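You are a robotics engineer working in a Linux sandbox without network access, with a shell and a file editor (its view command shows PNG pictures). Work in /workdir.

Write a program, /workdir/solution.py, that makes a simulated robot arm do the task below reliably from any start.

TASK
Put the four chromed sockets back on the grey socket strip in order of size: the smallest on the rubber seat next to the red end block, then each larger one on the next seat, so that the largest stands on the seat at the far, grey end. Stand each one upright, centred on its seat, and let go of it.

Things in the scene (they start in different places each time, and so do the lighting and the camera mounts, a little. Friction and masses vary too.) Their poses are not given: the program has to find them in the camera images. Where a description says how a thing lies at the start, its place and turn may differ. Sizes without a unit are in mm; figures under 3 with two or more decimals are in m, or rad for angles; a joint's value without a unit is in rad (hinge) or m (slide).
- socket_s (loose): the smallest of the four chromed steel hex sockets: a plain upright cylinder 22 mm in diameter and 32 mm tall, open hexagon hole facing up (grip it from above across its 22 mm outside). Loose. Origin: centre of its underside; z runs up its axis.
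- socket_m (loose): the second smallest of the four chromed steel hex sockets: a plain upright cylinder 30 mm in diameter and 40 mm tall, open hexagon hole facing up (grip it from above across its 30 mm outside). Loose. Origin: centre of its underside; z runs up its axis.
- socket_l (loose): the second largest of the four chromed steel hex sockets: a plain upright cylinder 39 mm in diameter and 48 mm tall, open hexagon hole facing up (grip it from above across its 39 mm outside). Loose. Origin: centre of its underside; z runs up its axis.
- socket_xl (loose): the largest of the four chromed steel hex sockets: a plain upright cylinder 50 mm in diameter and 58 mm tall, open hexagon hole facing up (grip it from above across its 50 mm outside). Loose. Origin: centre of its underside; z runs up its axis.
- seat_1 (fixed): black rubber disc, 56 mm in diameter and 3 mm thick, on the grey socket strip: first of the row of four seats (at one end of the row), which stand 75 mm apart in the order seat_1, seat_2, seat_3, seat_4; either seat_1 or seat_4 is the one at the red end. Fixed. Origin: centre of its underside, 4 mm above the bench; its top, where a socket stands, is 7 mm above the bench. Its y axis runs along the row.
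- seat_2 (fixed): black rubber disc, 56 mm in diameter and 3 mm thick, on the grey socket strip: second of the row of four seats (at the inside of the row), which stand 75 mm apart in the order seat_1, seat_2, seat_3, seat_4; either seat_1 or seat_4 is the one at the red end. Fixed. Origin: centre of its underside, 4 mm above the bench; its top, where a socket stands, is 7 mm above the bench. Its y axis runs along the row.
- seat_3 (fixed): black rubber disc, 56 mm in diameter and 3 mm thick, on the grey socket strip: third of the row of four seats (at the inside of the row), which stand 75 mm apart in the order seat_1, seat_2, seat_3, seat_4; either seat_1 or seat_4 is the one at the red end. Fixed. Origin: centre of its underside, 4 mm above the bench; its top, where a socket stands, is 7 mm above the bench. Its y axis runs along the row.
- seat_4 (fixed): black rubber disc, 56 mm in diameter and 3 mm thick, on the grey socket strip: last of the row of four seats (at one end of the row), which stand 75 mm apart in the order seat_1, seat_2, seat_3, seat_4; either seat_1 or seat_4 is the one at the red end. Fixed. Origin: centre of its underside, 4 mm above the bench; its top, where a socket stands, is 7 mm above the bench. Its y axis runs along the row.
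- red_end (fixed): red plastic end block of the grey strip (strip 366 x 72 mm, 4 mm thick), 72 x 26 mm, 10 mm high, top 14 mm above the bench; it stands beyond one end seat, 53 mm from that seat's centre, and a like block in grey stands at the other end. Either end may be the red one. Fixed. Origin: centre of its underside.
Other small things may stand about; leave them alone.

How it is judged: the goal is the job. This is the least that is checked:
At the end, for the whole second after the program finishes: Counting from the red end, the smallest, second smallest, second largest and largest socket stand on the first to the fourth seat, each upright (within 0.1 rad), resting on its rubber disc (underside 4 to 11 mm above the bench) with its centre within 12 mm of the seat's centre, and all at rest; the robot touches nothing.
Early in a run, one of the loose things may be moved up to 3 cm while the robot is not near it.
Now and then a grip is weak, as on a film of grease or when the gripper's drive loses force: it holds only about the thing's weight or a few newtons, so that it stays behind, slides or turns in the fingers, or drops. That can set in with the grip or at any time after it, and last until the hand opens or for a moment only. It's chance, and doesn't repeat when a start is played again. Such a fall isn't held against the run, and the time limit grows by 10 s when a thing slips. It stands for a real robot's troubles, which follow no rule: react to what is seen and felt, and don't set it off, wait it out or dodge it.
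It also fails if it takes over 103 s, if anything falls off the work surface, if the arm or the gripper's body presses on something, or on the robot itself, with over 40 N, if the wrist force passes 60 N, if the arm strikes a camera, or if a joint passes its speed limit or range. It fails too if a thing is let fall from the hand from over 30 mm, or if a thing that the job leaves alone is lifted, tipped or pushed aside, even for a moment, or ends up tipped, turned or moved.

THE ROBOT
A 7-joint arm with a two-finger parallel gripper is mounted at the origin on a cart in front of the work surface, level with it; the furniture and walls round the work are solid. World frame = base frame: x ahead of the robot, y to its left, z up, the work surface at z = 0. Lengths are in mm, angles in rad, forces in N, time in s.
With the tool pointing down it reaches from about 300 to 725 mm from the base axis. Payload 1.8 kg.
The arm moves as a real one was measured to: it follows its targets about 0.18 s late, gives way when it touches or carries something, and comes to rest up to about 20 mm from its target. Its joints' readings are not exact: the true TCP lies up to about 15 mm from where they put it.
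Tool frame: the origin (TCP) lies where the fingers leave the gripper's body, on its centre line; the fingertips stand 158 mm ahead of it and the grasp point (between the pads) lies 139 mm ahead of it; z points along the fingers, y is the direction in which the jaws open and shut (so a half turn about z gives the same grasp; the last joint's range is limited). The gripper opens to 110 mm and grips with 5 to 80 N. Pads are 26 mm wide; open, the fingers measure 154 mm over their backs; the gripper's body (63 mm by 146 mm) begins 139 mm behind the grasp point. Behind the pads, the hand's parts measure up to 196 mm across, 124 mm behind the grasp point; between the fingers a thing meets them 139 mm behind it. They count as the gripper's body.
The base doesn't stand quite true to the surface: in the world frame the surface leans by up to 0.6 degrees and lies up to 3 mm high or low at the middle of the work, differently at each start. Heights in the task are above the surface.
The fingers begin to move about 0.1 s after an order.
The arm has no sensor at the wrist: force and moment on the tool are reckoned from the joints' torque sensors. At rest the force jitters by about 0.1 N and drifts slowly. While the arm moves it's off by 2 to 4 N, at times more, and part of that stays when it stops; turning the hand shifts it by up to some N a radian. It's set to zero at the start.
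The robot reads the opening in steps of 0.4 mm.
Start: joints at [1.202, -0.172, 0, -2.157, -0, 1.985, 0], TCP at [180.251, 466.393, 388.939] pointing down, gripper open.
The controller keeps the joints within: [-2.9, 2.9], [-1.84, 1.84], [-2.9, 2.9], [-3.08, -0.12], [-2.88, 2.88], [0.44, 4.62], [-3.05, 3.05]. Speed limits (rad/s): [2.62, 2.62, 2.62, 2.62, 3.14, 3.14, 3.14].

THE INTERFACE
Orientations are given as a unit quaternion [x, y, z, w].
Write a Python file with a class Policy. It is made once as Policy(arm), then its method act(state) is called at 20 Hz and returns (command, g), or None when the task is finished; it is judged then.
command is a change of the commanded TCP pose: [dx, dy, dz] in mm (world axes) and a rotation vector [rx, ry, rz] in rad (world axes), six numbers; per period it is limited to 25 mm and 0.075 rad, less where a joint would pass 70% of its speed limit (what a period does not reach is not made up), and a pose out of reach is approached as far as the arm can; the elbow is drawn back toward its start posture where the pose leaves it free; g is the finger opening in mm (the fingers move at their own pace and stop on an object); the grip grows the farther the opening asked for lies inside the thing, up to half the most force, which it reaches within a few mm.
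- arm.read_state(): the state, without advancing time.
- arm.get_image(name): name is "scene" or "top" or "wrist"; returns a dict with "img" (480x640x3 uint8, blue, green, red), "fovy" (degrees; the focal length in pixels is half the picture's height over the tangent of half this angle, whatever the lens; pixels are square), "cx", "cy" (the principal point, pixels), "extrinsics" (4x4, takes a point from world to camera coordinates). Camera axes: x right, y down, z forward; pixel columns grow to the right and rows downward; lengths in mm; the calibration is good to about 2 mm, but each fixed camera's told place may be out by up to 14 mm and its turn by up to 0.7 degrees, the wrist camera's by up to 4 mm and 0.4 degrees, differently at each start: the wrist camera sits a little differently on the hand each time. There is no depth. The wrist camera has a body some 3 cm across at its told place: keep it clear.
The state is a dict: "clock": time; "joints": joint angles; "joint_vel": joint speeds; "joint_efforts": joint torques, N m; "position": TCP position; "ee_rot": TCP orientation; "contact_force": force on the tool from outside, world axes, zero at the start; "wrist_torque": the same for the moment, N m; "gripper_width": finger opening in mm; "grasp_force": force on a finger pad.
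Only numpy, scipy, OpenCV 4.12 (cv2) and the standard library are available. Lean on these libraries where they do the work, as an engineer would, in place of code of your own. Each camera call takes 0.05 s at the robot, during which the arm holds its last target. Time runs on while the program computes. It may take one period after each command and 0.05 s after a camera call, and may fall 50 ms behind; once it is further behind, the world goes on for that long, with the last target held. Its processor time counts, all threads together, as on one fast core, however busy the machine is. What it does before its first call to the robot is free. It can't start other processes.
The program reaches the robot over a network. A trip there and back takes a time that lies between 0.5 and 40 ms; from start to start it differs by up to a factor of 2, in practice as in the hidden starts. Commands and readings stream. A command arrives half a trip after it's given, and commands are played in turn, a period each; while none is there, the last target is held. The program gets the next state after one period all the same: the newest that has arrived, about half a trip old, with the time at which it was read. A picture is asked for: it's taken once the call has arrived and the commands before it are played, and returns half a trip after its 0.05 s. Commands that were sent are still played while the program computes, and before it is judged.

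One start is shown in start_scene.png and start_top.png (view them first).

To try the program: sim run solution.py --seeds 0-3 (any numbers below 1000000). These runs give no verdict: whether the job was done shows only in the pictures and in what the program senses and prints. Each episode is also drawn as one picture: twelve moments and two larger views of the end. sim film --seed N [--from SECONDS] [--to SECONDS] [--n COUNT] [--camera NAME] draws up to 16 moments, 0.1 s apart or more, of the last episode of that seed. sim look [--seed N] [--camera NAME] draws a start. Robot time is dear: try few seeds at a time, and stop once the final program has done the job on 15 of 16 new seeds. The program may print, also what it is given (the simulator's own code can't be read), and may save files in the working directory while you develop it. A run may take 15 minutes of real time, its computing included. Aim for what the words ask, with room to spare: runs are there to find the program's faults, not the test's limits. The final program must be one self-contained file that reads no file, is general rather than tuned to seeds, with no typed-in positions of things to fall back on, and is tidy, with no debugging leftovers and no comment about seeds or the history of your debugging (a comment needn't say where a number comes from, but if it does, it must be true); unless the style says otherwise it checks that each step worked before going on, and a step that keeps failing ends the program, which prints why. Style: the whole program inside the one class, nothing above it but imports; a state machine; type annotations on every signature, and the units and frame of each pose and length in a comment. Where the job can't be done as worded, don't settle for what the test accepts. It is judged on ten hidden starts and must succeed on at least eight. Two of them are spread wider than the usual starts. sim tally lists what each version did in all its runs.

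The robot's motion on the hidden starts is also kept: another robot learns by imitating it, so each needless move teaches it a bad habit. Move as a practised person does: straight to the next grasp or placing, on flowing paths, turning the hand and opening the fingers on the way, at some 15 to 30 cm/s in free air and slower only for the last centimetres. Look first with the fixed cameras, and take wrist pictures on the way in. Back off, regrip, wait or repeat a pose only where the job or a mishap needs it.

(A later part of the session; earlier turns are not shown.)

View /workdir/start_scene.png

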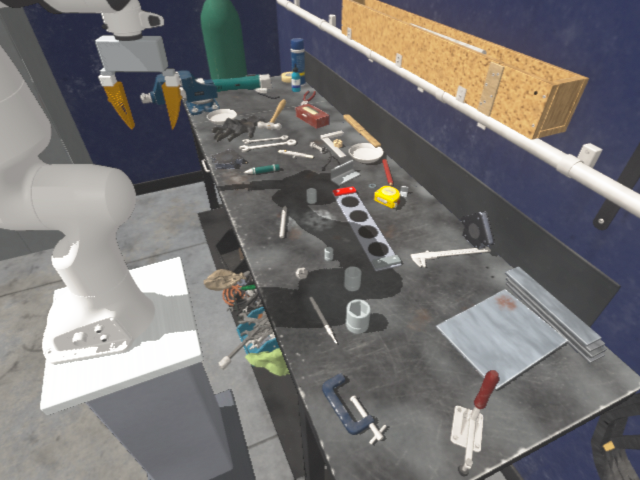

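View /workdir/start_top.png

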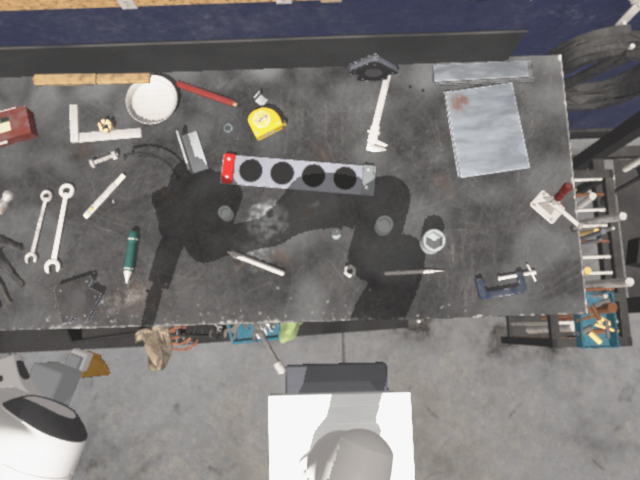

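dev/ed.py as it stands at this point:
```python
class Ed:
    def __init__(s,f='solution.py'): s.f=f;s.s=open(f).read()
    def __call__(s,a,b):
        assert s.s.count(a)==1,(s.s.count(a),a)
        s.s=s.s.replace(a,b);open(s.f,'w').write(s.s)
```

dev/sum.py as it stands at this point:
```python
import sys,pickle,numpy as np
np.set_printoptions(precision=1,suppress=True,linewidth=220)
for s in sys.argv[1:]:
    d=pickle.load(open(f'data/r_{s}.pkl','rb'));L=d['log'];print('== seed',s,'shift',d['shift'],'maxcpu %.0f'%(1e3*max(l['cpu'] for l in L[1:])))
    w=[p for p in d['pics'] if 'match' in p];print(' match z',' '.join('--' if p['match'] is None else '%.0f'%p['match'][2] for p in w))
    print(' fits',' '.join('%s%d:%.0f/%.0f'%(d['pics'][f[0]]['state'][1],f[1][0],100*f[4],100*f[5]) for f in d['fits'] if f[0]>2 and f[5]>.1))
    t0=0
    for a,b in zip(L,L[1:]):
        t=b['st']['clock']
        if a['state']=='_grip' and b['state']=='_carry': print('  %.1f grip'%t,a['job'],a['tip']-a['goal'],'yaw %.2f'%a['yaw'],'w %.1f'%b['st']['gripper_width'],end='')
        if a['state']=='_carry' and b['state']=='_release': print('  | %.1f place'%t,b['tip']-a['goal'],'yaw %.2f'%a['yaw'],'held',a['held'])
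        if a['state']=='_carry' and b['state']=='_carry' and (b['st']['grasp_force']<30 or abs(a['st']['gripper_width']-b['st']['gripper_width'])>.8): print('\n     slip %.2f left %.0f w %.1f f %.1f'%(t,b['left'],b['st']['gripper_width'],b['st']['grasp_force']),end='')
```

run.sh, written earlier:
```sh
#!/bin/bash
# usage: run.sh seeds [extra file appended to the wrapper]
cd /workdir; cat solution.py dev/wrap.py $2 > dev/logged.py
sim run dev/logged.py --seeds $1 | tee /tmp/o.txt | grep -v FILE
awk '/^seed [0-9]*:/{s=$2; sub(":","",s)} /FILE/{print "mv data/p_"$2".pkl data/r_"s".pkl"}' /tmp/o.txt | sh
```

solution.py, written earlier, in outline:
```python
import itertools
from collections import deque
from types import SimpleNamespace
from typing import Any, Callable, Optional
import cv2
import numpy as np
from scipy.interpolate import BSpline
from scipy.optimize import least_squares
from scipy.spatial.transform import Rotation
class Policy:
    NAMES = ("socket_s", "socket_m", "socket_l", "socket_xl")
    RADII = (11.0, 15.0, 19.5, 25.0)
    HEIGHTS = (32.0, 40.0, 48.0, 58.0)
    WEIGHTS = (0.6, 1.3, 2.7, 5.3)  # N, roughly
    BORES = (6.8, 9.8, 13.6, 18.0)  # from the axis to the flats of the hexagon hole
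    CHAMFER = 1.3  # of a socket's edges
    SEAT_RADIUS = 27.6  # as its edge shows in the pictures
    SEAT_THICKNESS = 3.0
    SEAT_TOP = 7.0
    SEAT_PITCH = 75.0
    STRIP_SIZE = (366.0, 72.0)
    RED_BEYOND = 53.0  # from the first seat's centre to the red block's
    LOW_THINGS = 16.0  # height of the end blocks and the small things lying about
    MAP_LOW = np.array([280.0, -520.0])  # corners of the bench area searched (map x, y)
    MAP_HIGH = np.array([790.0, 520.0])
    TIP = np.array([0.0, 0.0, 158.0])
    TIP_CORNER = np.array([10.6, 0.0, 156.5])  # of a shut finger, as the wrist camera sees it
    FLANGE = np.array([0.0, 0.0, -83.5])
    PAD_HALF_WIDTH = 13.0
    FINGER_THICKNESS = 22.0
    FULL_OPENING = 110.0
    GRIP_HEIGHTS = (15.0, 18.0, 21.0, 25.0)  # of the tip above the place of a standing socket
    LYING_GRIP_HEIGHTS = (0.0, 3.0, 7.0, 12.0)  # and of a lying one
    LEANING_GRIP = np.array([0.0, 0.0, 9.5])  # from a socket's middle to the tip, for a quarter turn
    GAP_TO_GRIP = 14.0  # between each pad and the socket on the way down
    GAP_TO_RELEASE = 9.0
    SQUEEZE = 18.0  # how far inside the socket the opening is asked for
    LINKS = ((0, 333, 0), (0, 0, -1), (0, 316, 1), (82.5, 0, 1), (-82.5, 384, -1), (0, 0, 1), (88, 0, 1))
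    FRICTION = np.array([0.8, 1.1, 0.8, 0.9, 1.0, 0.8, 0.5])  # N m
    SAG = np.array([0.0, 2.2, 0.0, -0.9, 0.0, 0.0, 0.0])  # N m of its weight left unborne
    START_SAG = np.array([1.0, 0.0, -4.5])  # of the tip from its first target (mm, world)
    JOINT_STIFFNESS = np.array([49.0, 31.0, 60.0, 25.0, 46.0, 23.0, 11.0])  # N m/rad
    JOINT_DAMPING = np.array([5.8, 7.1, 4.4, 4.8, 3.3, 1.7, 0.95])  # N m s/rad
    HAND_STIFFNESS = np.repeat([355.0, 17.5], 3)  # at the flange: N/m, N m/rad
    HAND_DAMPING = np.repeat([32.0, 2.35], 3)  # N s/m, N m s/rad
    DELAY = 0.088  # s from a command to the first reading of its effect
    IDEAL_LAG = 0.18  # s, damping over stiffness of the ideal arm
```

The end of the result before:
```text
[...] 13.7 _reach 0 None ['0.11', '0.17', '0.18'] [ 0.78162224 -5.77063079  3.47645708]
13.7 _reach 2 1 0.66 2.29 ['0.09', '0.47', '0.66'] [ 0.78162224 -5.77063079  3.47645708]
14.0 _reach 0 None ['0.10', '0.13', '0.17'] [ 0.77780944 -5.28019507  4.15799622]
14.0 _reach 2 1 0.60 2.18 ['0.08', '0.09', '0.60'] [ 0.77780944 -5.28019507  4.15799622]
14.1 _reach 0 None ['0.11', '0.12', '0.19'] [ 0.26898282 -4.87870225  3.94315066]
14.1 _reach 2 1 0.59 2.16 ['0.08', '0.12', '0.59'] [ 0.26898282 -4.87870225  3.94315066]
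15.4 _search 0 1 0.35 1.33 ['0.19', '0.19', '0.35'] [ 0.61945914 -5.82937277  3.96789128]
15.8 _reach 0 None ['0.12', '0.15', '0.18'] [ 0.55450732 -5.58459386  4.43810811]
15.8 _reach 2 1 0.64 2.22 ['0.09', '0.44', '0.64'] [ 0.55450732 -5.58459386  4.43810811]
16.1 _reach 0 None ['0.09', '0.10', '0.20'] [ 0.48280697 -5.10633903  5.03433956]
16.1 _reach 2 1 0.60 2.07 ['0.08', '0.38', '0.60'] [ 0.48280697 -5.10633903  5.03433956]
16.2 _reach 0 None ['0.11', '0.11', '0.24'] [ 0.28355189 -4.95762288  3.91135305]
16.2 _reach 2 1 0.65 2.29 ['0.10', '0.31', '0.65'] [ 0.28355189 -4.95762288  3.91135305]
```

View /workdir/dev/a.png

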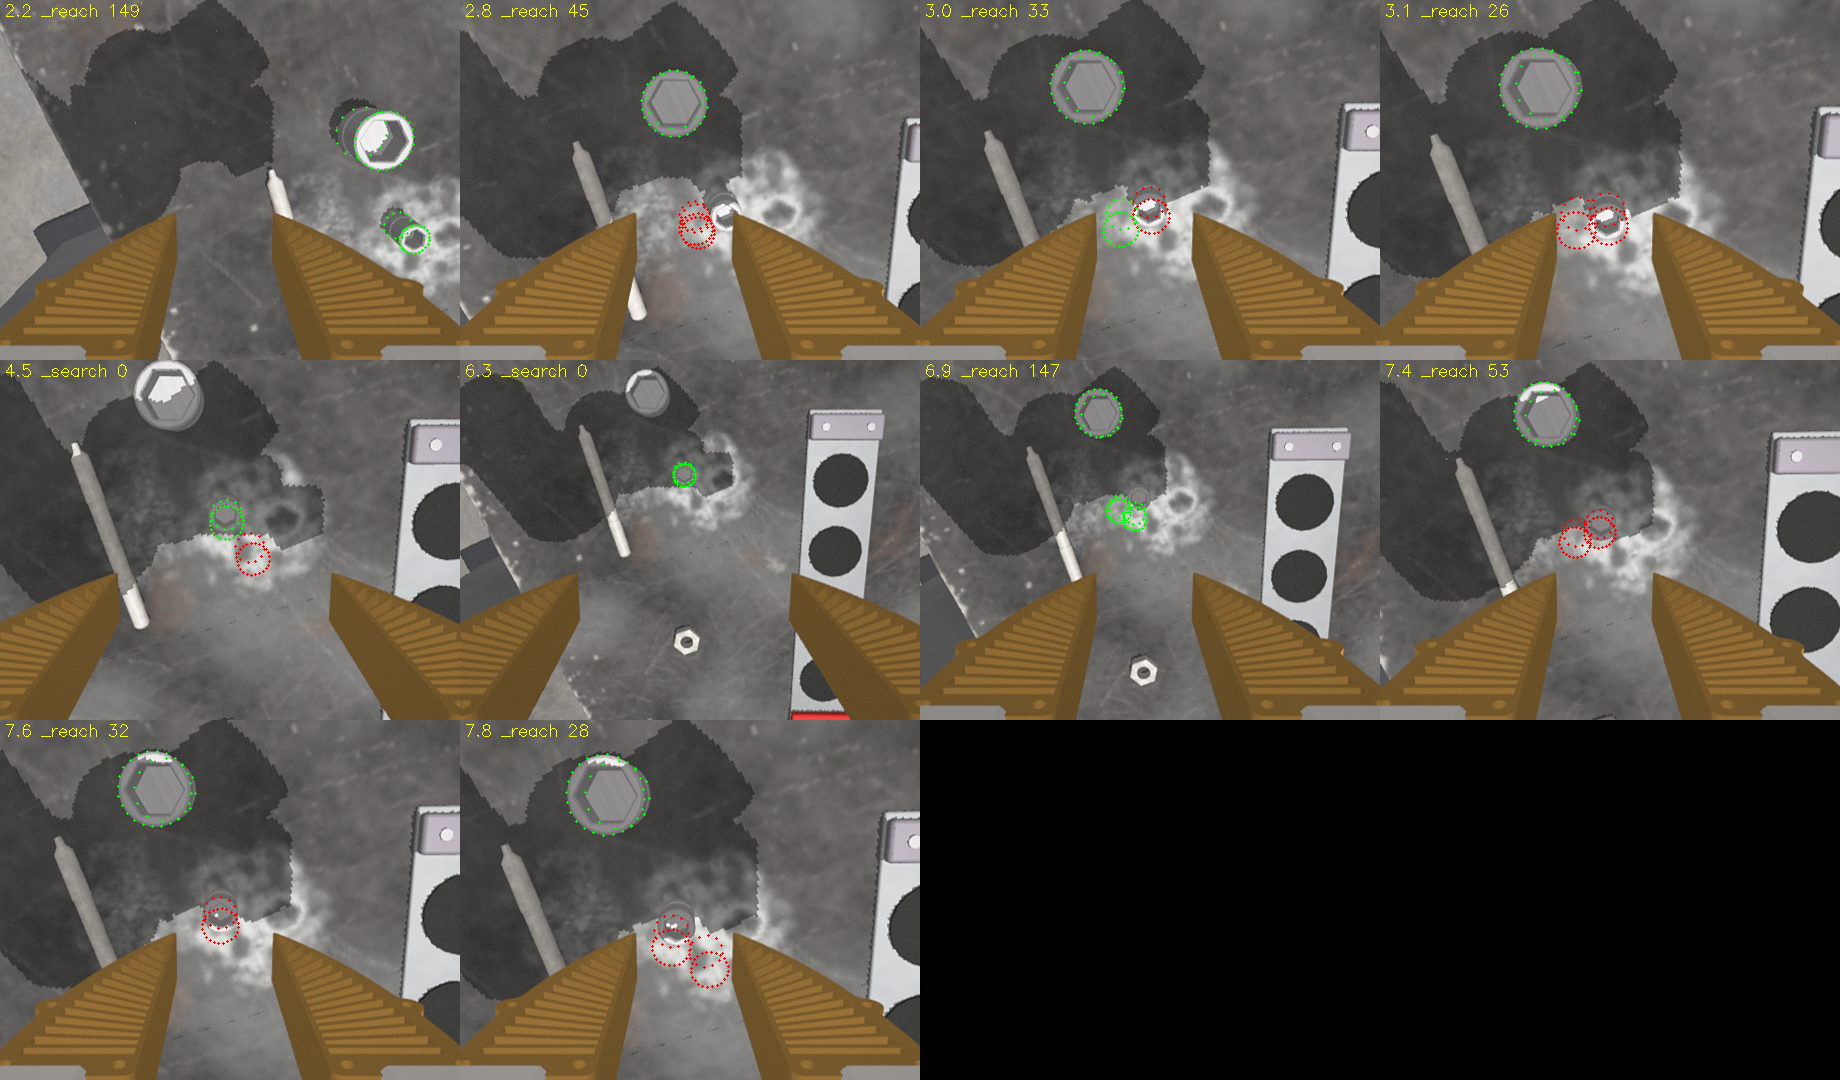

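```bash
cd /workdir && export OMP_NUM_THREADS=1; cat > dev/faint.py <<'E'
import sys,pickle,numpy as np,cv2;sys.path.insert(0,'.')
from solution import Policy
np.set_printoptions(precision=2,suppress=True,linewidth=200)
rng=np.random.default_rng(0);E=[[],[],[],[]];T=[]
for s in sys.argv[1:]:
    d=pickle.load(open(f'data/r_{s}.pkl','rb'))
    for j,pic in enumerate(d['pics']):
        if pic['state']!='_reach' or pic['left']>75 or pic.get('match') is None: continue
        class A:
            def read_state(s): return d['log'][0]['st']
            def get_image(s,n): return pic['shot']
        class P(Policy):
            def _match_map(s,*a): return None
        p=P(A());p.camera_shift=d['shift'];v=p._wrist_view(np.zeros(3));k=pic['job'];q=pic['sockets'][k]+(pic['match']-pic['off'])*[1,1,.7]
        if s=='202': T.append(p._align_outline(v,k,q,4).support);continue
        for i in range(10):
            w=q+p._eye(v)*[1,1,0]-q*[1,1,0]+np.r_[rng.uniform(-60,60,2),0]
            if np.linalg.norm(w-pic['sockets'],axis=1).min()>55 and np.linalg.norm(w-pic['seats'],axis=1).min()>70: E[k].append(p._align_outline(v,k,w,4).support)
print(np.array(T))
for e in E: print(len(e),np.percentile(e,[50,75,90,97]))
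E
python dev/faint.py 202 3 5 6 7 8 9 10 12 14 15 16
```

```text
[0.23 0.28 0.28 0.39 0.35 0.31 0.43 0.35 0.37 0.4  0.33 0.36 0.38 0.32 0.36 0.38 0.33 0.36]
108 [0.07 0.1  0.12 0.14]
84 [0.06 0.08 0.1  0.11]
110 [0.06 0.09 0.11 0.13]
74 [0.07 0.09 0.11 0.12]
```

```bash
cd /workdir && export OMP_NUM_THREADS=1; python - <<'E'
import sys;sys.path.insert(0,'dev')
from ed import Ed
r=Ed()
r('''        leads = [self._align_outline(view, k, np.r_[low + cell * (margin + peak), guess[2]], 9)
                 for peak in self._peaks(rims, 3 + int(spread / 50))]
''','''        starts = [np.r_[low + cell * (margin + peak), guess[2]] for peak in self._peaks(rims, 3 + int(spread / 50))]
        leads = [self._align_outline(view, k, start, 9) for start in (guess, *starts)]
''')
E
cat > dev/re.py.txt <<'E'
E
rm dev/re.py.txt; cat > dev/relook.py <<'E'
import sys,pickle,numpy as np,cv2,time;sys.path.insert(0,'.')
from solution import Policy
np.set_printoptions(precision=1,suppress=True,linewidth=200)
for s in sys.argv[1:]:
    d=pickle.load(open(f'data/r_{s}.pkl','rb'))
    for j,pic in enumerate(d['pics']):
        if pic['state'] not in('_reach','_search') or pic.get('match') is None: continue
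        class A:
            def read_state(s): return d['log'][0]['st']
            def get_image(s,n): return pic['shot']
        class P(Policy):
            def _match_map(s,*a): return None
        p=P(A());p.camera_shift=d['shift'];v=p._wrist_view(np.zeros(3));k=pic['job'];q=pic['sockets'][k]+(pic['match']-pic['off'])*[1,1,.7]
        t=time.process_time();f=p._locate_standing(v,k,q,42,1.5);t=time.process_time()-t;print('%.1f %.0fms'%(pic['clock'],1e3*t),q,f and (f.place,round(f.support,2),round(f.evidence,2)))
E
python dev/relook.py 202
```

```text
2.2 13ms [541.4 165.7   4.9] (array([540.7, 166.4,   4.7]), np.float64(0.31), np.float64(1.33))
2.8 13ms [539.3 165.2   4.6] None
3.0 11ms [538.8 165.6   4.5] (array([538.8, 165.3,   4.2]), np.float64(0.28), np.float64(1.19))
3.1 11ms [538.8 165.4   4.3] (array([538.5, 165.3,   4.1]), np.float64(0.28), np.float64(1.21))
4.5 11ms [538.9 164.8   4.8] (array([538.9, 164.2,   4.7]), np.float64(0.36), np.float64(1.33))
6.3 11ms [541.3 160.1   4. ] (array([541.2, 159. ,   4. ]), np.float64(0.41), np.float64(1.41))
6.9 11ms [540.7 159.9   3.8] (array([541. , 160.7,   3.7]), np.float64(0.29), np.float64(1.18))
7.4 11ms [539.1 162.9   4.3] (array([539.3, 163.8,   4.2]), np.float64(0.39), np.float64(1.36))
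7.6 10ms [539.  164.    4.6] (array([538.9, 164.9,   4.4]), np.float64(0.35), np.float64(1.37))
7.8 11ms [539.  164.    4.3] (array([538.7, 165.2,   4.1]), np.float64(0.31), np.float64(1.31))
9.1 11ms [538.8 163.5   4.5] (array([538.9, 164.2,   4.3]), np.float64(0.36), np.float64(1.28))
9.6 12ms [538.8 163.9   3.1] (array([538.7, 164. ,   3. ]), np.float64(0.43), np.float64(1.53))
9.9 10ms [538.9 164.6   3.4] (array([538.7, 164.8,   3.2]), np.float64(0.35), np.float64(1.34))
10.0 11ms [538.4 164.9   3.4] (array([538.6, 165.2,   3.1]), np.float64(0.37), np.float64(1.51))
11.2 10ms [539.1 163.9   3.1] (array([538.8, 164.2,   3. ]), np.float64(0.39), np.float64(1.45))
11.6 11ms [538.7 164.1   2.8] (array([538.7, 163.9,   2.8]), np.float64(0.4), np.float64(1.42))
11.9 12ms [538.7 164.7   3.1] (array([538.8, 164.7,   2.8]), np.float64(0.33), np.float64(1.37))
12.1 12ms [538.1 164.7   2.8] (array([538.5, 165. ,   2.5]), np.float64(0.36), np.float64(1.39))
13.3 12ms [538.5 163.9   2.6] (array([538.8, 164.1,   2.5]), np.float64(0.36), np.float64(1.34))
13.7 11ms [539.  164.2   2.5] (array([538.9, 164.2,   2.4]), np.float64(0.38), np.float64(1.32))
14.0 11ms [539.  164.7   3. ] (array([538.7, 164.7,   2.7]), np.float64(0.32), np.float64(1.41))
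14.1 12ms [538.5 165.1   3. ] (array([538.4, 165. ,   2.7]), np.float64(0.36), np.float64(1.45))
15.4 11ms [538.8 164.2   3. ] (array([538.8, 164.1,   2.9]), np.float64(0.38), np.float64(1.36))
15.8 11ms [538.7 164.3   3.4] (array([538.7, 164.2,   3.3]), np.float64(0.38), np.float64(1.44))
16.1 11ms [538.6 164.8   3.9] (array([538.7, 164.9,   3.6]), np.float64(0.33), np.float64(1.35))
16.2 12ms [538.4 164.9   3.3] (array([538.6, 165.2,   3. ]), np.float64(0.36), np.float64(1.42))
```

```bash
cd /workdir && export OMP_NUM_THREADS=1; python - <<'E'
import sys;sys.path.insert(0,'dev')
from ed import Ed
r=Ed()
r('''            self.sockets[k] = np.r_[self.tip[:2] - 0.1 * self.velocity[:2], self.map_offset[2]]
''','''            if np.linalg.norm((self.tip - self.sockets[k])[:2]) > 35:  # else it has stayed behind
                self.sockets[k] = np.r_[self.tip[:2] - 0.1 * self.velocity[:2], self.map_offset[2]]
''')
r("off < 25 / (1 + move.misses)","off < 22 / (1 + move.misses)")
E
dev/run.sh 202; dev/run.sh 109; dev/run.sh 158; python dev/sum.py 202 109 158 | grep -v "fits"
```

```text
seed 202: ran (27.62 s, 0.31 s of it while the program computed)
  peaks (forces smoothed over 0.04 s; joint_speed as a share of its limit): {'wrist_N': 8.67, 'joint_speed': 0.26}
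  printed:
      7.2 s  socket_s stands 3.2 mm from its seat's centre
     12.0 s  socket_m stands 2.5 mm from its seat's centre
     17.7 s  socket_l stands 2.4 mm from its seat's centre
     25.6 s  socket_xl stands 3.3 mm from its seat's centre
     26.3 s  all four sockets stand on their seats
seed 202 drawn, picture: /workdir/pics/film_48_202.png
1 run
seed 109: ran (28.47 s, 0.33 s of it while the program computed)
  peaks (forces smoothed over 0.04 s; joint_speed as a share of its limit): {'wrist_N': 6.85, 'joint_speed': 0.28}
  printed:
      6.7 s  socket_s stands 1.9 mm from its seat's centre
     13.1 s  socket_m stands 2.5 mm from its seat's centre
     19.6 s  socket_l stands 2.0 mm from its seat's centre
     26.5 s  socket_xl stands 2.7 mm from its seat's centre
     27.1 s  all four sockets stand on their seats
seed 109 drawn, picture: /workdir/pics/film_49_109.png
1 run
seed 158: ran (27.26 s, 0.33 s of it while the program computed)
  peaks (forces smoothed over 0.04 s; joint_speed as a share of its limit): {'wrist_N': 6.93, 'joint_speed': 0.29}
  printed:
      8.1 s  socket_s stands 1.1 mm from its seat's centre
     13.1 s  socket_m stands 3.2 mm from its seat's centre
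     19.1 s  socket_l stands 0.7 mm from its seat's centre
     25.3 s  socket_xl stands 4.1 mm from its seat's centre
     25.9 s  all four sockets stand on their seats
seed 158 drawn, picture: /workdir/pics/film_50_158.png
1 run
== seed 202 shift [-1.3  1.   2.9] maxcpu 39
 match z 7 4 6 5 5 5 6 5 6 7 3 4 5 3 5 6 5 6 4 5
  4.1 grip 0 [ 1.2 -0.3 -1. ] yaw 1.15 w 18.5  | 6.7 place [ 1.5 -0.3 -4.1] yaw 0.66 held [ -0.8   0.2 174.6]
  9.0 grip 1 [ 0.6 -0.5  1.1] yaw 0.49 w 26.8  | 11.4 place [ 0.4 -0.5 -3.3] yaw 0.47 held [ -0.3   0.5 179.3]
  14.7 grip 2 [-0.3  0.3 -0.5] yaw 0.48 w 35.9  | 17.2 place [ 1.  -0.4 -1.3] yaw 0.49 held [ -0.    0.3 180.2]
  21.4 grip 3 [ 0.3  1.7 -1. ] yaw 0.13 w 47.2  | 25.1 place [ 1.  -1.4 -2.4] yaw 0.28 held [ -0.8  -0.  186.2]
== seed 109 shift [ 4.1 -2.8 -0.6] maxcpu 35
 match z 6 3 -0 5 7 11 9 9 11 8 12 10 4 12 8 9 10 9 12 13
  4.2 grip 0 [ 1.2 -0.  -1.2] yaw 0.44 w 18.5  | 6.2 place [ 0.4 -0.5  0.7] yaw 0.44 held [ -1.1  -0.5 169.6]
  9.8 grip 1 [-0.7 -2.9 -0.5] yaw 0.03 w 26.8  | 12.5 place [ 0.4  0.6 -2.4] yaw 0.02 held [ -0.4  -0.4 177.5]
  16.3 grip 2 [ 1.   0.6 -0.1] yaw -0.01 w 36.3  | 19.1 place [ 0.1  0.5 -0.8] yaw -0.45 held [ -0.6  -0.3 177.8]
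  22.7 grip 3 [ 0.4  0.  -0.6] yaw -0.20 w 47.2  | 25.9 place [1.2 0.8 1.8] yaw -0.51 held [ -3.4  -0.  184.2]
== seed 158 shift [2.8 0.1 0.7] maxcpu 42
 match z 5 7 9 9 9 8 6 6 8 9 8 7 6 10 9 8 7 7 7 9
  5.0 grip 0 [ 0.5  1.3 -1.9] yaw 0.39 w 18.5
     slip 5.17 left 283 w 18.1 f 15.8
     slip 5.22 left 271 w 18.9 f 12.0
     slip 5.27 left 258 w 18.9 f 11.5
     slip 5.32 left 245 w 18.9 f 11.5
     slip 5.37 left 231 w 18.9 f 11.5
     slip 5.49 left 218 w 18.9 f 11.5
     slip 5.54 left 204 w 18.9 f 11.5
     slip 5.59 left 191 w 18.9 f 11.5
     slip 5.64 left 177 w 18.9 f 11.5
     slip 5.69 left 164 w 18.9 f 11.5
     slip 5.74 left 150 w 18.9 f 11.5
     slip 5.79 left 137 w 18.9 f 11.5
     slip 5.84 left 125 w 18.9 f 11.5
     slip 5.89 left 113 w 18.9 f 11.5
     slip 5.94 left 101 w 18.9 f 11.5
     slip 5.99 left 90 w 18.9 f 11.5
     slip 6.04 left 80 w 18.9 f 11.5
     slip 6.09 left 71 w 18.9 f 11.5
     slip 6.14 left 62 w 18.9 f 11.5
     slip 6.19 left 54 w 18.9 f 11.5
     slip 6.24 left 46 w 18.9 f 11.5
     slip 6.36 left 39 w 18.9 f 11.5
     slip 6.41 left 33 w 18.9 f 11.5
     slip 6.46 left 27 w 18.9 f 11.5
     slip 6.51 left 22 w 18.9 f 11.5
     slip 6.56 left 18 w 18.9 f 11.5
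     slip 6.61 left 14 w 18.9 f 11.5
     slip 6.66 left 11 w 18.9 f 11.5
     slip 6.71 left 8 w 18.9 f 11.5
     slip 6.76 left 6 w 18.9 f 11.5
     slip 6.81 left 5 w 18.9 f 11.5
     slip 6.86 left 3 w 18.9 f 11.5
     slip 6.91 left 1 w 18.9 f 11.5
     slip 6.96 left -1 w 18.9 f 11.5
     slip 7.01 left -2 w 18.9 f 11.5
     slip 7.06 left -4 w 18.9 f 11.5
     slip 7.11 left -6 w 18.9 f 11.5
     slip 7.16 left -8 w 18.9 f 11.5
     slip 7.21 left -9 w 18.9 f 11.5
     slip 7.26 left -11 w 18.9 f 11.5
     slip 7.31 left -13 w 18.9 f 11.5
     slip 7.36 left -15 w 18.9 f 11.5
     slip 7.41 left -16 w 18.9 f 11.5
     slip 7.46 left -18 w 18.9 f 11.5  | 7.5 place [ 0.3 -0.2 -8.5] yaw 0.36 held [ -1.9   0.2 175. ]
  10.3 grip 1 [ 0.6 -0.4  0.4] yaw 0.37 w 24.9  | 12.5 place [ 0.5 -0.2 -5.8] yaw 0.37 held [ -1.3  -0.  181.3]
  15.7 grip 2 [ 0.2 -0.2 -0. ] yaw 0.35 w 34.8  | 18.6 place [-0.   0.3 -4.6] yaw 0.64 held [  1.2   0.4 181. ]
  22.0 grip 3 [ 0.6 -0.   0.3] yaw 0.64 w 46.1  | 24.7 place [ 0.9  0.4 -2.6] yaw 0.76 held [ -1.8  -0.1 186.9]
```

```bash
cd /workdir && export OMP_NUM_THREADS=1; python - <<'E'
import pickle,numpy as np,cv2
im=np.full((660,1500,3),255,np.uint8)
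for n,s in enumerate((109,202)):
    L=pickle.load(open(f'data/r_{s}.pkl','rb'))['log'];t=np.array([l['st']['clock'] for l in L]);P=np.array([l['tip'] for l in L]);v=np.linalg.norm(np.diff(P,axis=0),axis=1)/np.diff(t);w=np.array([l['st']['gripper_width'] for l in L]);y=320+330*n
    for g in (0,150,300): cv2.line(im,(0,y-g),(1500,y-g),(200,200,200))
    for a,b,c in ((t[1:],v,(0,0,0)),(t,P[:,2],(255,0,0)),(t,w,(0,0,255))): cv2.polylines(im,[np.c_[a*54,y-b].astype(np.int32)],False,c,1,cv2.LINE_AA)
cv2.imwrite('dev/a.png',im)
E
md5sum solution.py; sim run solution.py --seeds 300-307
```

View /workdir/dev/a.png

```text
b662b063f77093788cc2de6d149a248a  solution.py
seed 300: ran (26.68 s, 0.33 s of it while the program computed)
  peaks (forces smoothed over 0.04 s; joint_speed as a share of its limit): {'wrist_N': 8.1, 'joint_speed': 0.27}
  printed:
      7.5 s  socket_s stands 3.4 mm from its seat's centre
     12.6 s  socket_m stands 3.0 mm from its seat's centre
     18.5 s  socket_l stands 3.3 mm from its seat's centre
     24.7 s  socket_xl stands 3.2 mm from its seat's centre
     25.4 s  all four sockets stand on their seats
seed 301: ran (25.38 s, 0.32 s of it while the program computed)
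  peaks (forces smoothed over 0.04 s; joint_speed as a share of its limit): {'wrist_N': 7.31, 'joint_speed': 0.32}
  printed:
      6.6 s  socket_s stands 1.3 mm from its seat's centre
     12.2 s  socket_m stands 2.0 mm from its seat's centre
     18.1 s  socket_l stands 0.9 mm from its seat's centre
     23.4 s  socket_xl stands 1.4 mm from its seat's centre
     24.1 s  all four sockets stand on their seats
seed 302: ran (26.17 s, 0.33 s of it while the program computed)
  peaks (forces smoothed over 0.04 s; joint_speed as a share of its limit): {'wrist_N': 7.79, 'joint_speed': 0.38}
  printed:
      8.2 s  socket_s stands 1.4 mm from its seat's centre
     13.2 s  socket_m stands 2.7 mm from its seat's centre
     18.3 s  socket_l stands 1.6 mm from its seat's centre
     24.2 s  socket_xl stands 0.4 mm from its seat's centre
     24.8 s  all four sockets stand on their seats
seed 303: ran (24.67 s, 0.32 s of it while the program computed)
  peaks (forces smoothed over 0.04 s; joint_speed as a share of its limit): {'wrist_N': 8.08, 'joint_speed': 0.3}
  printed:
      6.9 s  socket_s stands 1.9 mm from its seat's centre
     12.3 s  socket_m stands 2.1 mm from its seat's centre
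     17.4 s  socket_l stands 2.5 mm from its seat's centre
     22.7 s  socket_xl stands 3.0 mm from its seat's centre
     23.4 s  all four sockets stand on their seats
seed 304: ran (26.07 s, 0.34 s of it while the program computed)
  peaks (forces smoothed over 0.04 s; joint_speed as a share of its limit): {'wrist_N': 8.04, 'joint_speed': 0.36}
  printed:
      6.7 s  socket_s stands 1.7 mm from its seat's centre
     12.4 s  socket_m stands 2.3 mm from its seat's centre
     17.4 s  socket_l stands 0.8 mm from its seat's centre
     24.1 s  socket_xl stands 3.1 mm from its seat's centre
     24.7 s  all four sockets stand on their seats
seed 305: ran (28.91 s, 0.33 s of it while the program computed)
  peaks (forces smoothed over 0.04 s; joint_speed as a share of its limit): {'wrist_N': 7.4, 'joint_speed': 0.38}
  printed:
      8.3 s  socket_s stands 2.8 mm from its seat's centre
     16.1 s  socket_m stands 3.7 mm from its seat's centre
     21.9 s  socket_l stands 2.0 mm from its seat's centre
     26.9 s  socket_xl stands 1.7 mm from its seat's centre
     27.6 s  all four sockets stand on their seats
seed 306: ran (26.16 s, 0.33 s of it while the program computed)
  peaks (forces smoothed over 0.04 s; joint_speed as a share of its limit): {'wrist_N': 10.25, 'joint_speed': 0.28}
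  printed:
      6.9 s  socket_s stands 2.2 mm from its seat's centre
     12.3 s  socket_m stands 1.1 mm from its seat's centre
     18.4 s  socket_l stands 3.1 mm from its seat's centre
     24.2 s  socket_xl stands 1.7 mm from its seat's centre
     24.8 s  all four sockets stand on their seats
seed 307: ran (27.07 s, 0.33 s of it while the program computed)
  peaks (forces smoothed over 0.04 s; joint_speed as a share of its limit): {'wrist_N': 7.09, 'joint_speed': 0.4}
  printed:
      7.3 s  socket_s stands 2.6 mm from its seat's centre
     12.6 s  socket_m stands 1.6 mm from its seat's centre
     17.0 s  socket_l stands 0.1 mm from its seat's centre
     25.1 s  socket_xl stands 3.2 mm from its seat's centre
     25.8 s  all four sockets stand on their seats
seed 300 drawn, picture: /workdir/pics/film_58_300.png
seed 301 drawn, picture: /workdir/pics/film_58_301.png
seed 302 drawn, picture: /workdir/pics/film_58_302.png
seed 303 drawn, picture: /workdir/pics/film_58_303.png
seed 304 drawn, picture: /workdir/pics/film_58_304.png
seed 305 drawn, picture: /workdir/pics/film_58_305.png
seed 306 drawn, picture: /workdir/pics/film_58_306.png
seed 307 drawn, picture: /workdir/pics/film_58_307.png
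8 run
```

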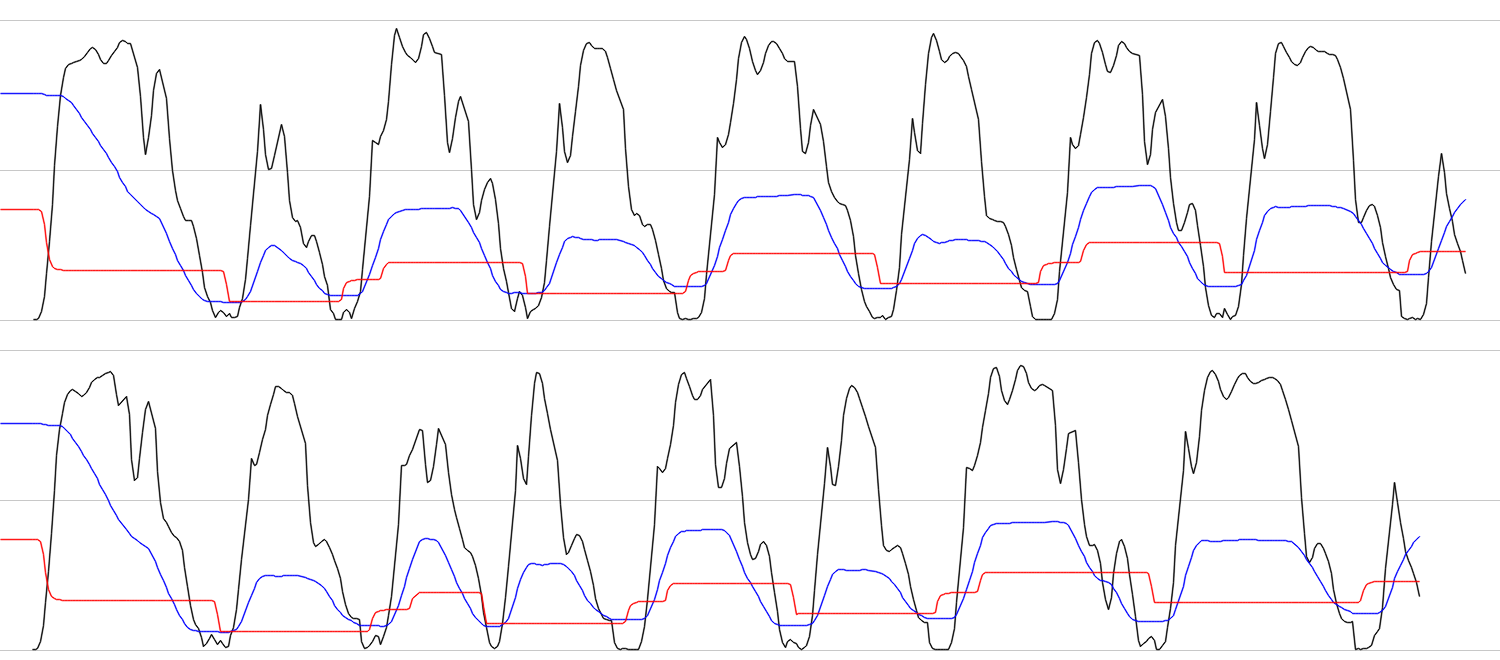

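```bash
cd /workdir && sim run solution.py --seeds 308-315 | grep -v drawn; sim tally | tail -14; python - <<'E'
import cv2,glob,numpy as np
ims=[]
for s in range(300,316):
    im=cv2.imread(sorted(glob.glob(f'/workdir/pics/film_*_{s}.png'))[-1])
    a=cv2.resize(im[450+40:450+190,900+100:900+250],(300,300),interpolation=cv2.INTER_CUBIC);b=cv2.resize(im[675:1050,60:540],(384,300),interpolation=cv2.INTER_AREA)
    t=np.hstack([a,b]);cv2.putText(t,str(s),(4,20),0,.7,(0,255,255),2);ims.append(t)
for n in (0,1): cv2.imwrite(f'/workdir/dev/end{n}.png',np.vstack([np.hstack(ims[8*n+j:8*n+j+2]) for j in range(0,8,2)]))
E
```

View /workdir/dev/end0.png

View /workdir/dev/end1.png

```text
seed 308: ran (27.16 s, 0.33 s of it while the program computed)
  peaks (forces smoothed over 0.04 s; joint_speed as a share of its limit): {'wrist_N': 6.34, 'joint_speed': 0.29}
  printed:
      6.7 s  socket_s stands 3.1 mm from its seat's centre
     13.9 s  socket_m stands 1.7 mm from its seat's centre
     20.1 s  socket_l stands 3.2 mm from its seat's centre
     25.2 s  socket_xl stands 1.9 mm from its seat's centre
     25.8 s  all four sockets stand on their seats
seed 309: ran (27.39 s, 0.33 s of it while the program computed)
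  peaks (forces smoothed over 0.04 s; joint_speed as a share of its limit): {'wrist_N': 9.56, 'joint_speed': 0.32}
  printed:
      8.5 s  socket_s stands 2.5 mm from its seat's centre
     14.8 s  socket_m stands 1.2 mm from its seat's centre
     20.6 s  socket_l stands 2.2 mm from its seat's centre
     25.4 s  socket_xl stands 1.4 mm from its seat's centre
     26.1 s  all four sockets stand on their seats
seed 310: ran (25.63 s, 0.34 s of it while the program computed)
  peaks (forces smoothed over 0.04 s; joint_speed as a share of its limit): {'wrist_N': 7.18, 'joint_speed': 0.3}
  printed:
      6.8 s  socket_s stands 1.7 mm from its seat's centre
     12.1 s  socket_m stands 1.4 mm from its seat's centre
     18.6 s  socket_l stands 1.7 mm from its seat's centre
     23.7 s  socket_xl stands 3.2 mm from its seat's centre
     24.3 s  all four sockets stand on their seats
seed 311: ran (24.79 s, 0.33 s of it while the program computed)
  peaks (forces smoothed over 0.04 s; joint_speed as a share of its limit): {'wrist_N': 7.51, 'joint_speed': 0.29}
  printed:
      6.6 s  socket_s stands 1.2 mm from its seat's centre
     12.6 s  socket_m stands 1.6 mm from its seat's centre
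     18.2 s  socket_l stands 1.5 mm from its seat's centre
     22.8 s  socket_xl stands 2.8 mm from its seat's centre
     23.5 s  all four sockets stand on their seats
seed 312: ran (26.01 s, 0.33 s of it while the program computed)
  peaks (forces smoothed over 0.04 s; joint_speed as a share of its limit): {'wrist_N': 6.95, 'joint_speed': 0.4}
  printed:
      8.6 s  socket_s stands 3.3 mm from its seat's centre
     13.4 s  socket_m stands 1.1 mm from its seat's centre
     17.8 s  socket_l stands 0.5 mm from its seat's centre
     24.0 s  socket_xl stands 1.4 mm from its seat's centre
     24.7 s  all four sockets stand on their seats
seed 313: ran (27.16 s, 0.33 s of it while the program computed)
  peaks (forces smoothed over 0.04 s; joint_speed as a share of its limit): {'wrist_N': 7.49, 'joint_speed': 0.24}
  printed:
      8.6 s  socket_s stands 2.9 mm from its seat's centre
     13.4 s  socket_m stands 1.7 mm from its seat's centre
     18.9 s  socket_l stands 1.2 mm from its seat's centre
     25.2 s  socket_xl stands 2.1 mm from its seat's centre
     25.8 s  all four sockets stand on their seats
seed 314: ran (26.47 s, 0.32 s of it while the program computed)
  peaks (forces smoothed over 0.04 s; joint_speed as a share of its limit): {'wrist_N': 9.28, 'joint_speed': 0.18}
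  printed:
      7.3 s  socket_s stands 2.1 mm from its seat's centre
     12.4 s  socket_m stands 3.2 mm from its seat's centre
     17.5 s  socket_l stands 0.5 mm from its seat's centre
     24.5 s  socket_xl stands 2.8 mm from its seat's centre
     25.1 s  all four sockets stand on their seats
seed 315: ran (25.91 s, 0.33 s of it while the program computed)
  peaks (forces smoothed over 0.04 s; joint_speed as a share of its limit): {'wrist_N': 10.44, 'joint_speed': 0.38}
  printed:
      7.4 s  socket_s stands 2.4 mm from its seat's centre
     13.2 s  socket_m stands 2.8 mm from its seat's centre
     19.4 s  socket_l stands 3.0 mm from its seat's centre
     24.1 s  socket_xl stands 1.8 mm from its seat's centre
     24.6 s  all four sockets stand on their seats
8 run
versions 1-5: 21 runs
version 6, dev/logged.py: 2 runs, on seeds 1-2; peak wrist force 9 N, highest fall 0 mm, largest shift of a thing to be left alone 2 mm
version 7, dev/logged.py: 8 runs, on seeds 3-10; peak wrist force 11 N, highest fall 0 mm, largest shift of a thing to be left alone 2 mm
version 8, dev/logged.py: 3 runs, on seeds 11-13; peak wrist force 5 N, highest fall 32 mm, largest shift of a thing to be left alone 168 mm
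version 9, dev/logged.py: 1 runs, on seeds 11; peak wrist force 10 N, highest fall 28 mm, largest shift of a thing to be left alone 2 mm
version 10, dev/logged.py: 1 runs, on seeds 11; peak wrist force 10 N, highest fall 41 mm, largest shift of a thing to be left alone 2 mm
version 11, dev/logged.py: 1 runs, on seeds 12; peak wrist force 10 N, highest fall 42 mm, largest shift of a thing to be left alone 2 mm
version 12, dev/logged.py: 1 runs, on seeds 4; peak wrist force 11 N, highest fall 0 mm, largest shift of a thing to be left alone 2 mm
version 13, dev/logged.py: 4 runs, on seeds 14-17; peak wrist force 43 N, highest fall 53 mm, largest shift of a thing to be left alone 194 mm
version 14, solution.py: 4 runs, on seeds 200-203; peak wrist force 10 N, highest fall 0 mm, largest shift of a thing to be left alone 6 mm
version 15, dev/logged.py: 1 runs, on seeds 202; peak wrist force 2 N, highest fall 0 mm, largest shift of a thing to be left alone 2 mm
version 16, dev/logged.py: 3 runs, on seeds 109,158,202; peak wrist force 9 N, highest fall 0 mm, largest shift of a thing to be left alone 6 mm
version 17, solution.py as it stands: 16 runs, on seeds 300-315; peak wrist force 10 N, highest fall 0 mm, largest shift of a thing to be left alone 6 mm
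```

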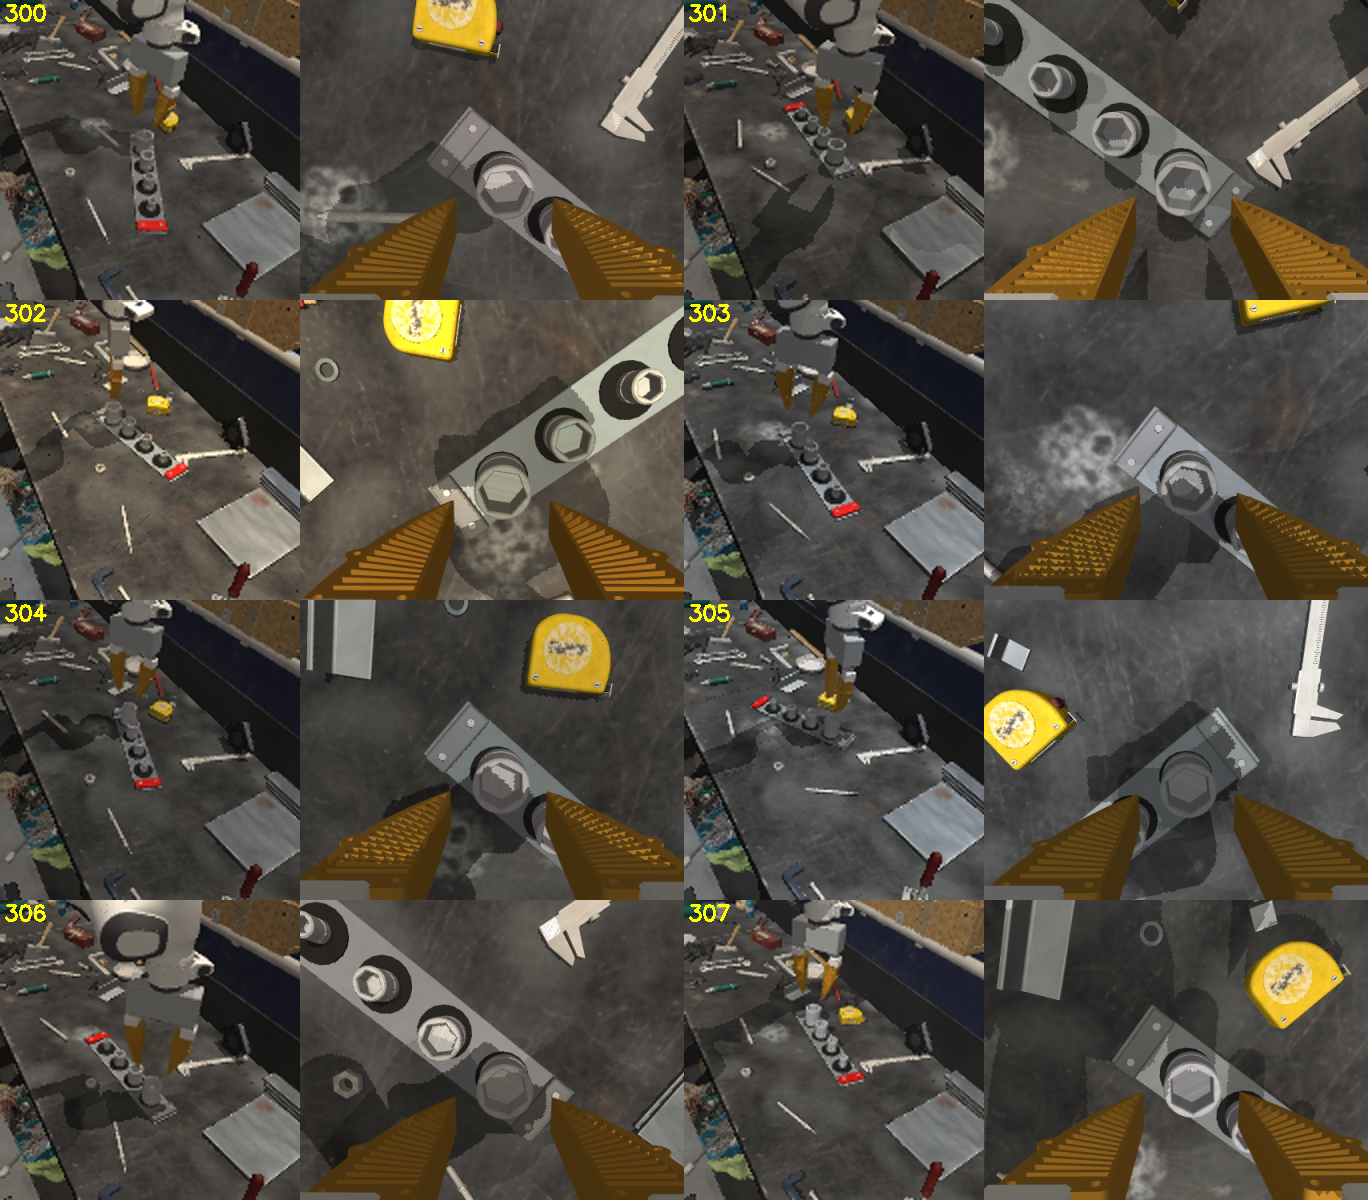

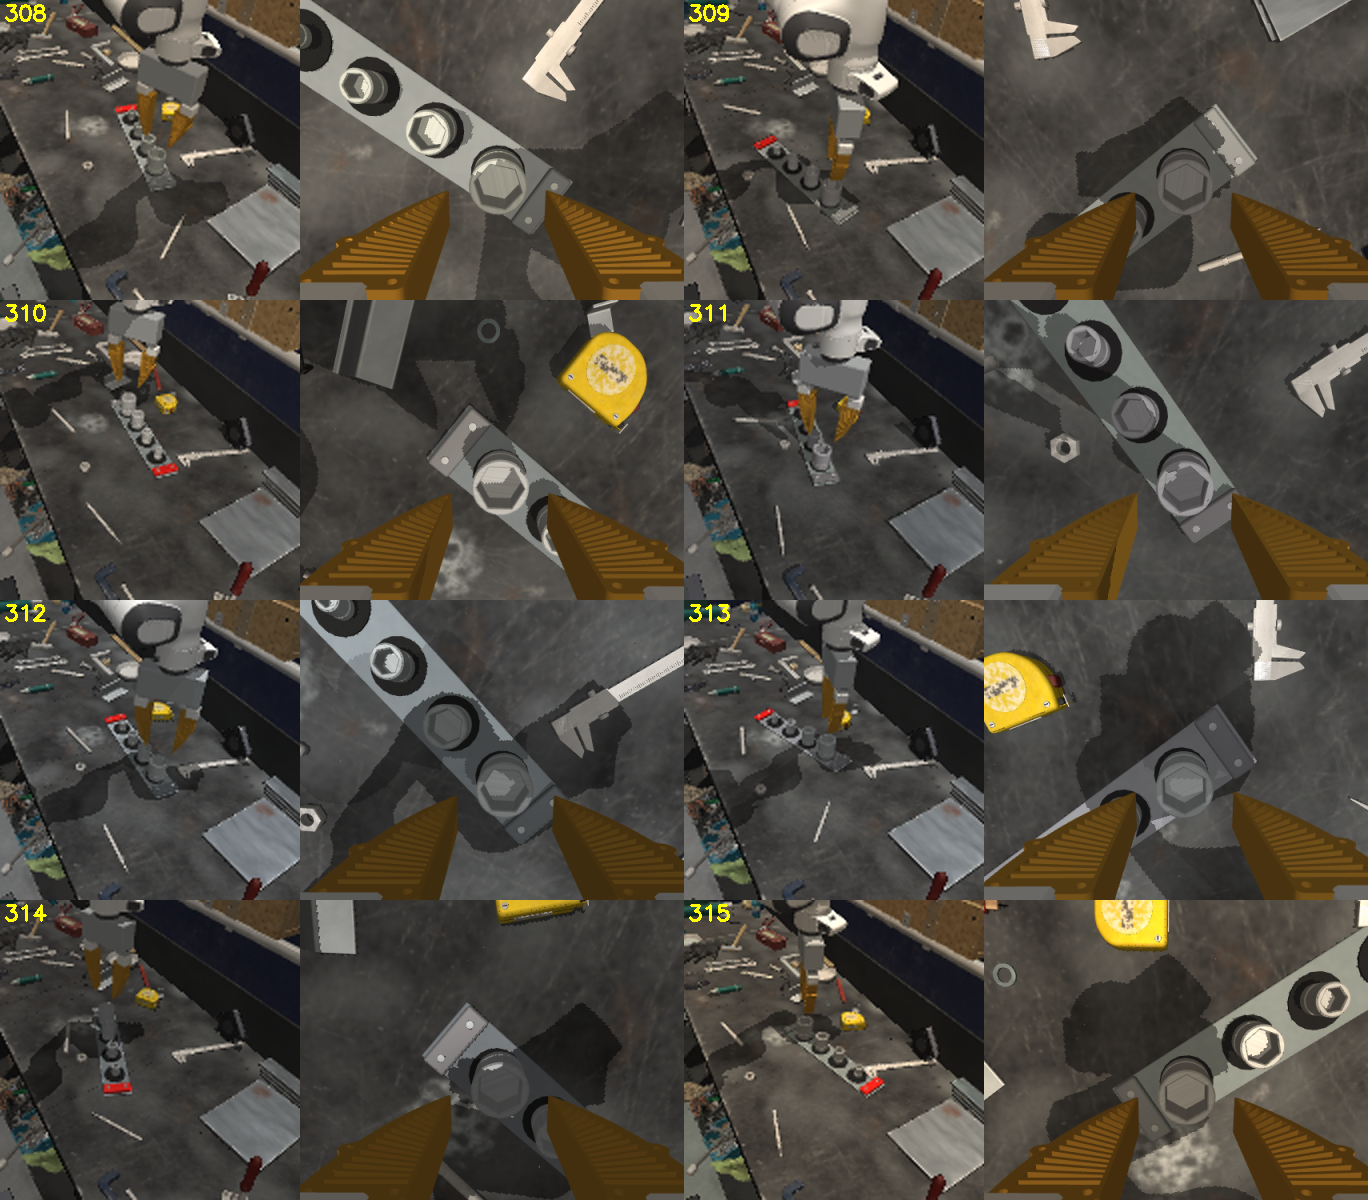

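```bash
cd /workdir && md5sum solution.py && grep -nE "print\(|open\(|seed|debug|TODO" solution.py; sed -n 1,14p solution.py
```

```text
b662b063f77093788cc2de6d149a248a  solution.py
184:            self._open(self.GAP_TO_GRIP if self.heading is None else self.GAP_TO_RELEASE)
209:                self._open(self.GAP_TO_RELEASE)
257:            self._open(self.GAP_TO_RELEASE)
330:        self._open(self.GAP_TO_GRIP)
373:    def _open(self, gap: float) -> None:
381:        print(f"{self.clock:5.1f} s  {news}")
import itertools
from collections import deque
from types import SimpleNamespace
from typing import Any, Callable, Optional

import cv2
import numpy as np
from scipy.interpolate import BSpline
from scipy.optimize import least_squares
from scipy.spatial.transform import Rotation


class Policy:
    """Stands the four sockets on their seats, smallest first, counting from the red end.
```

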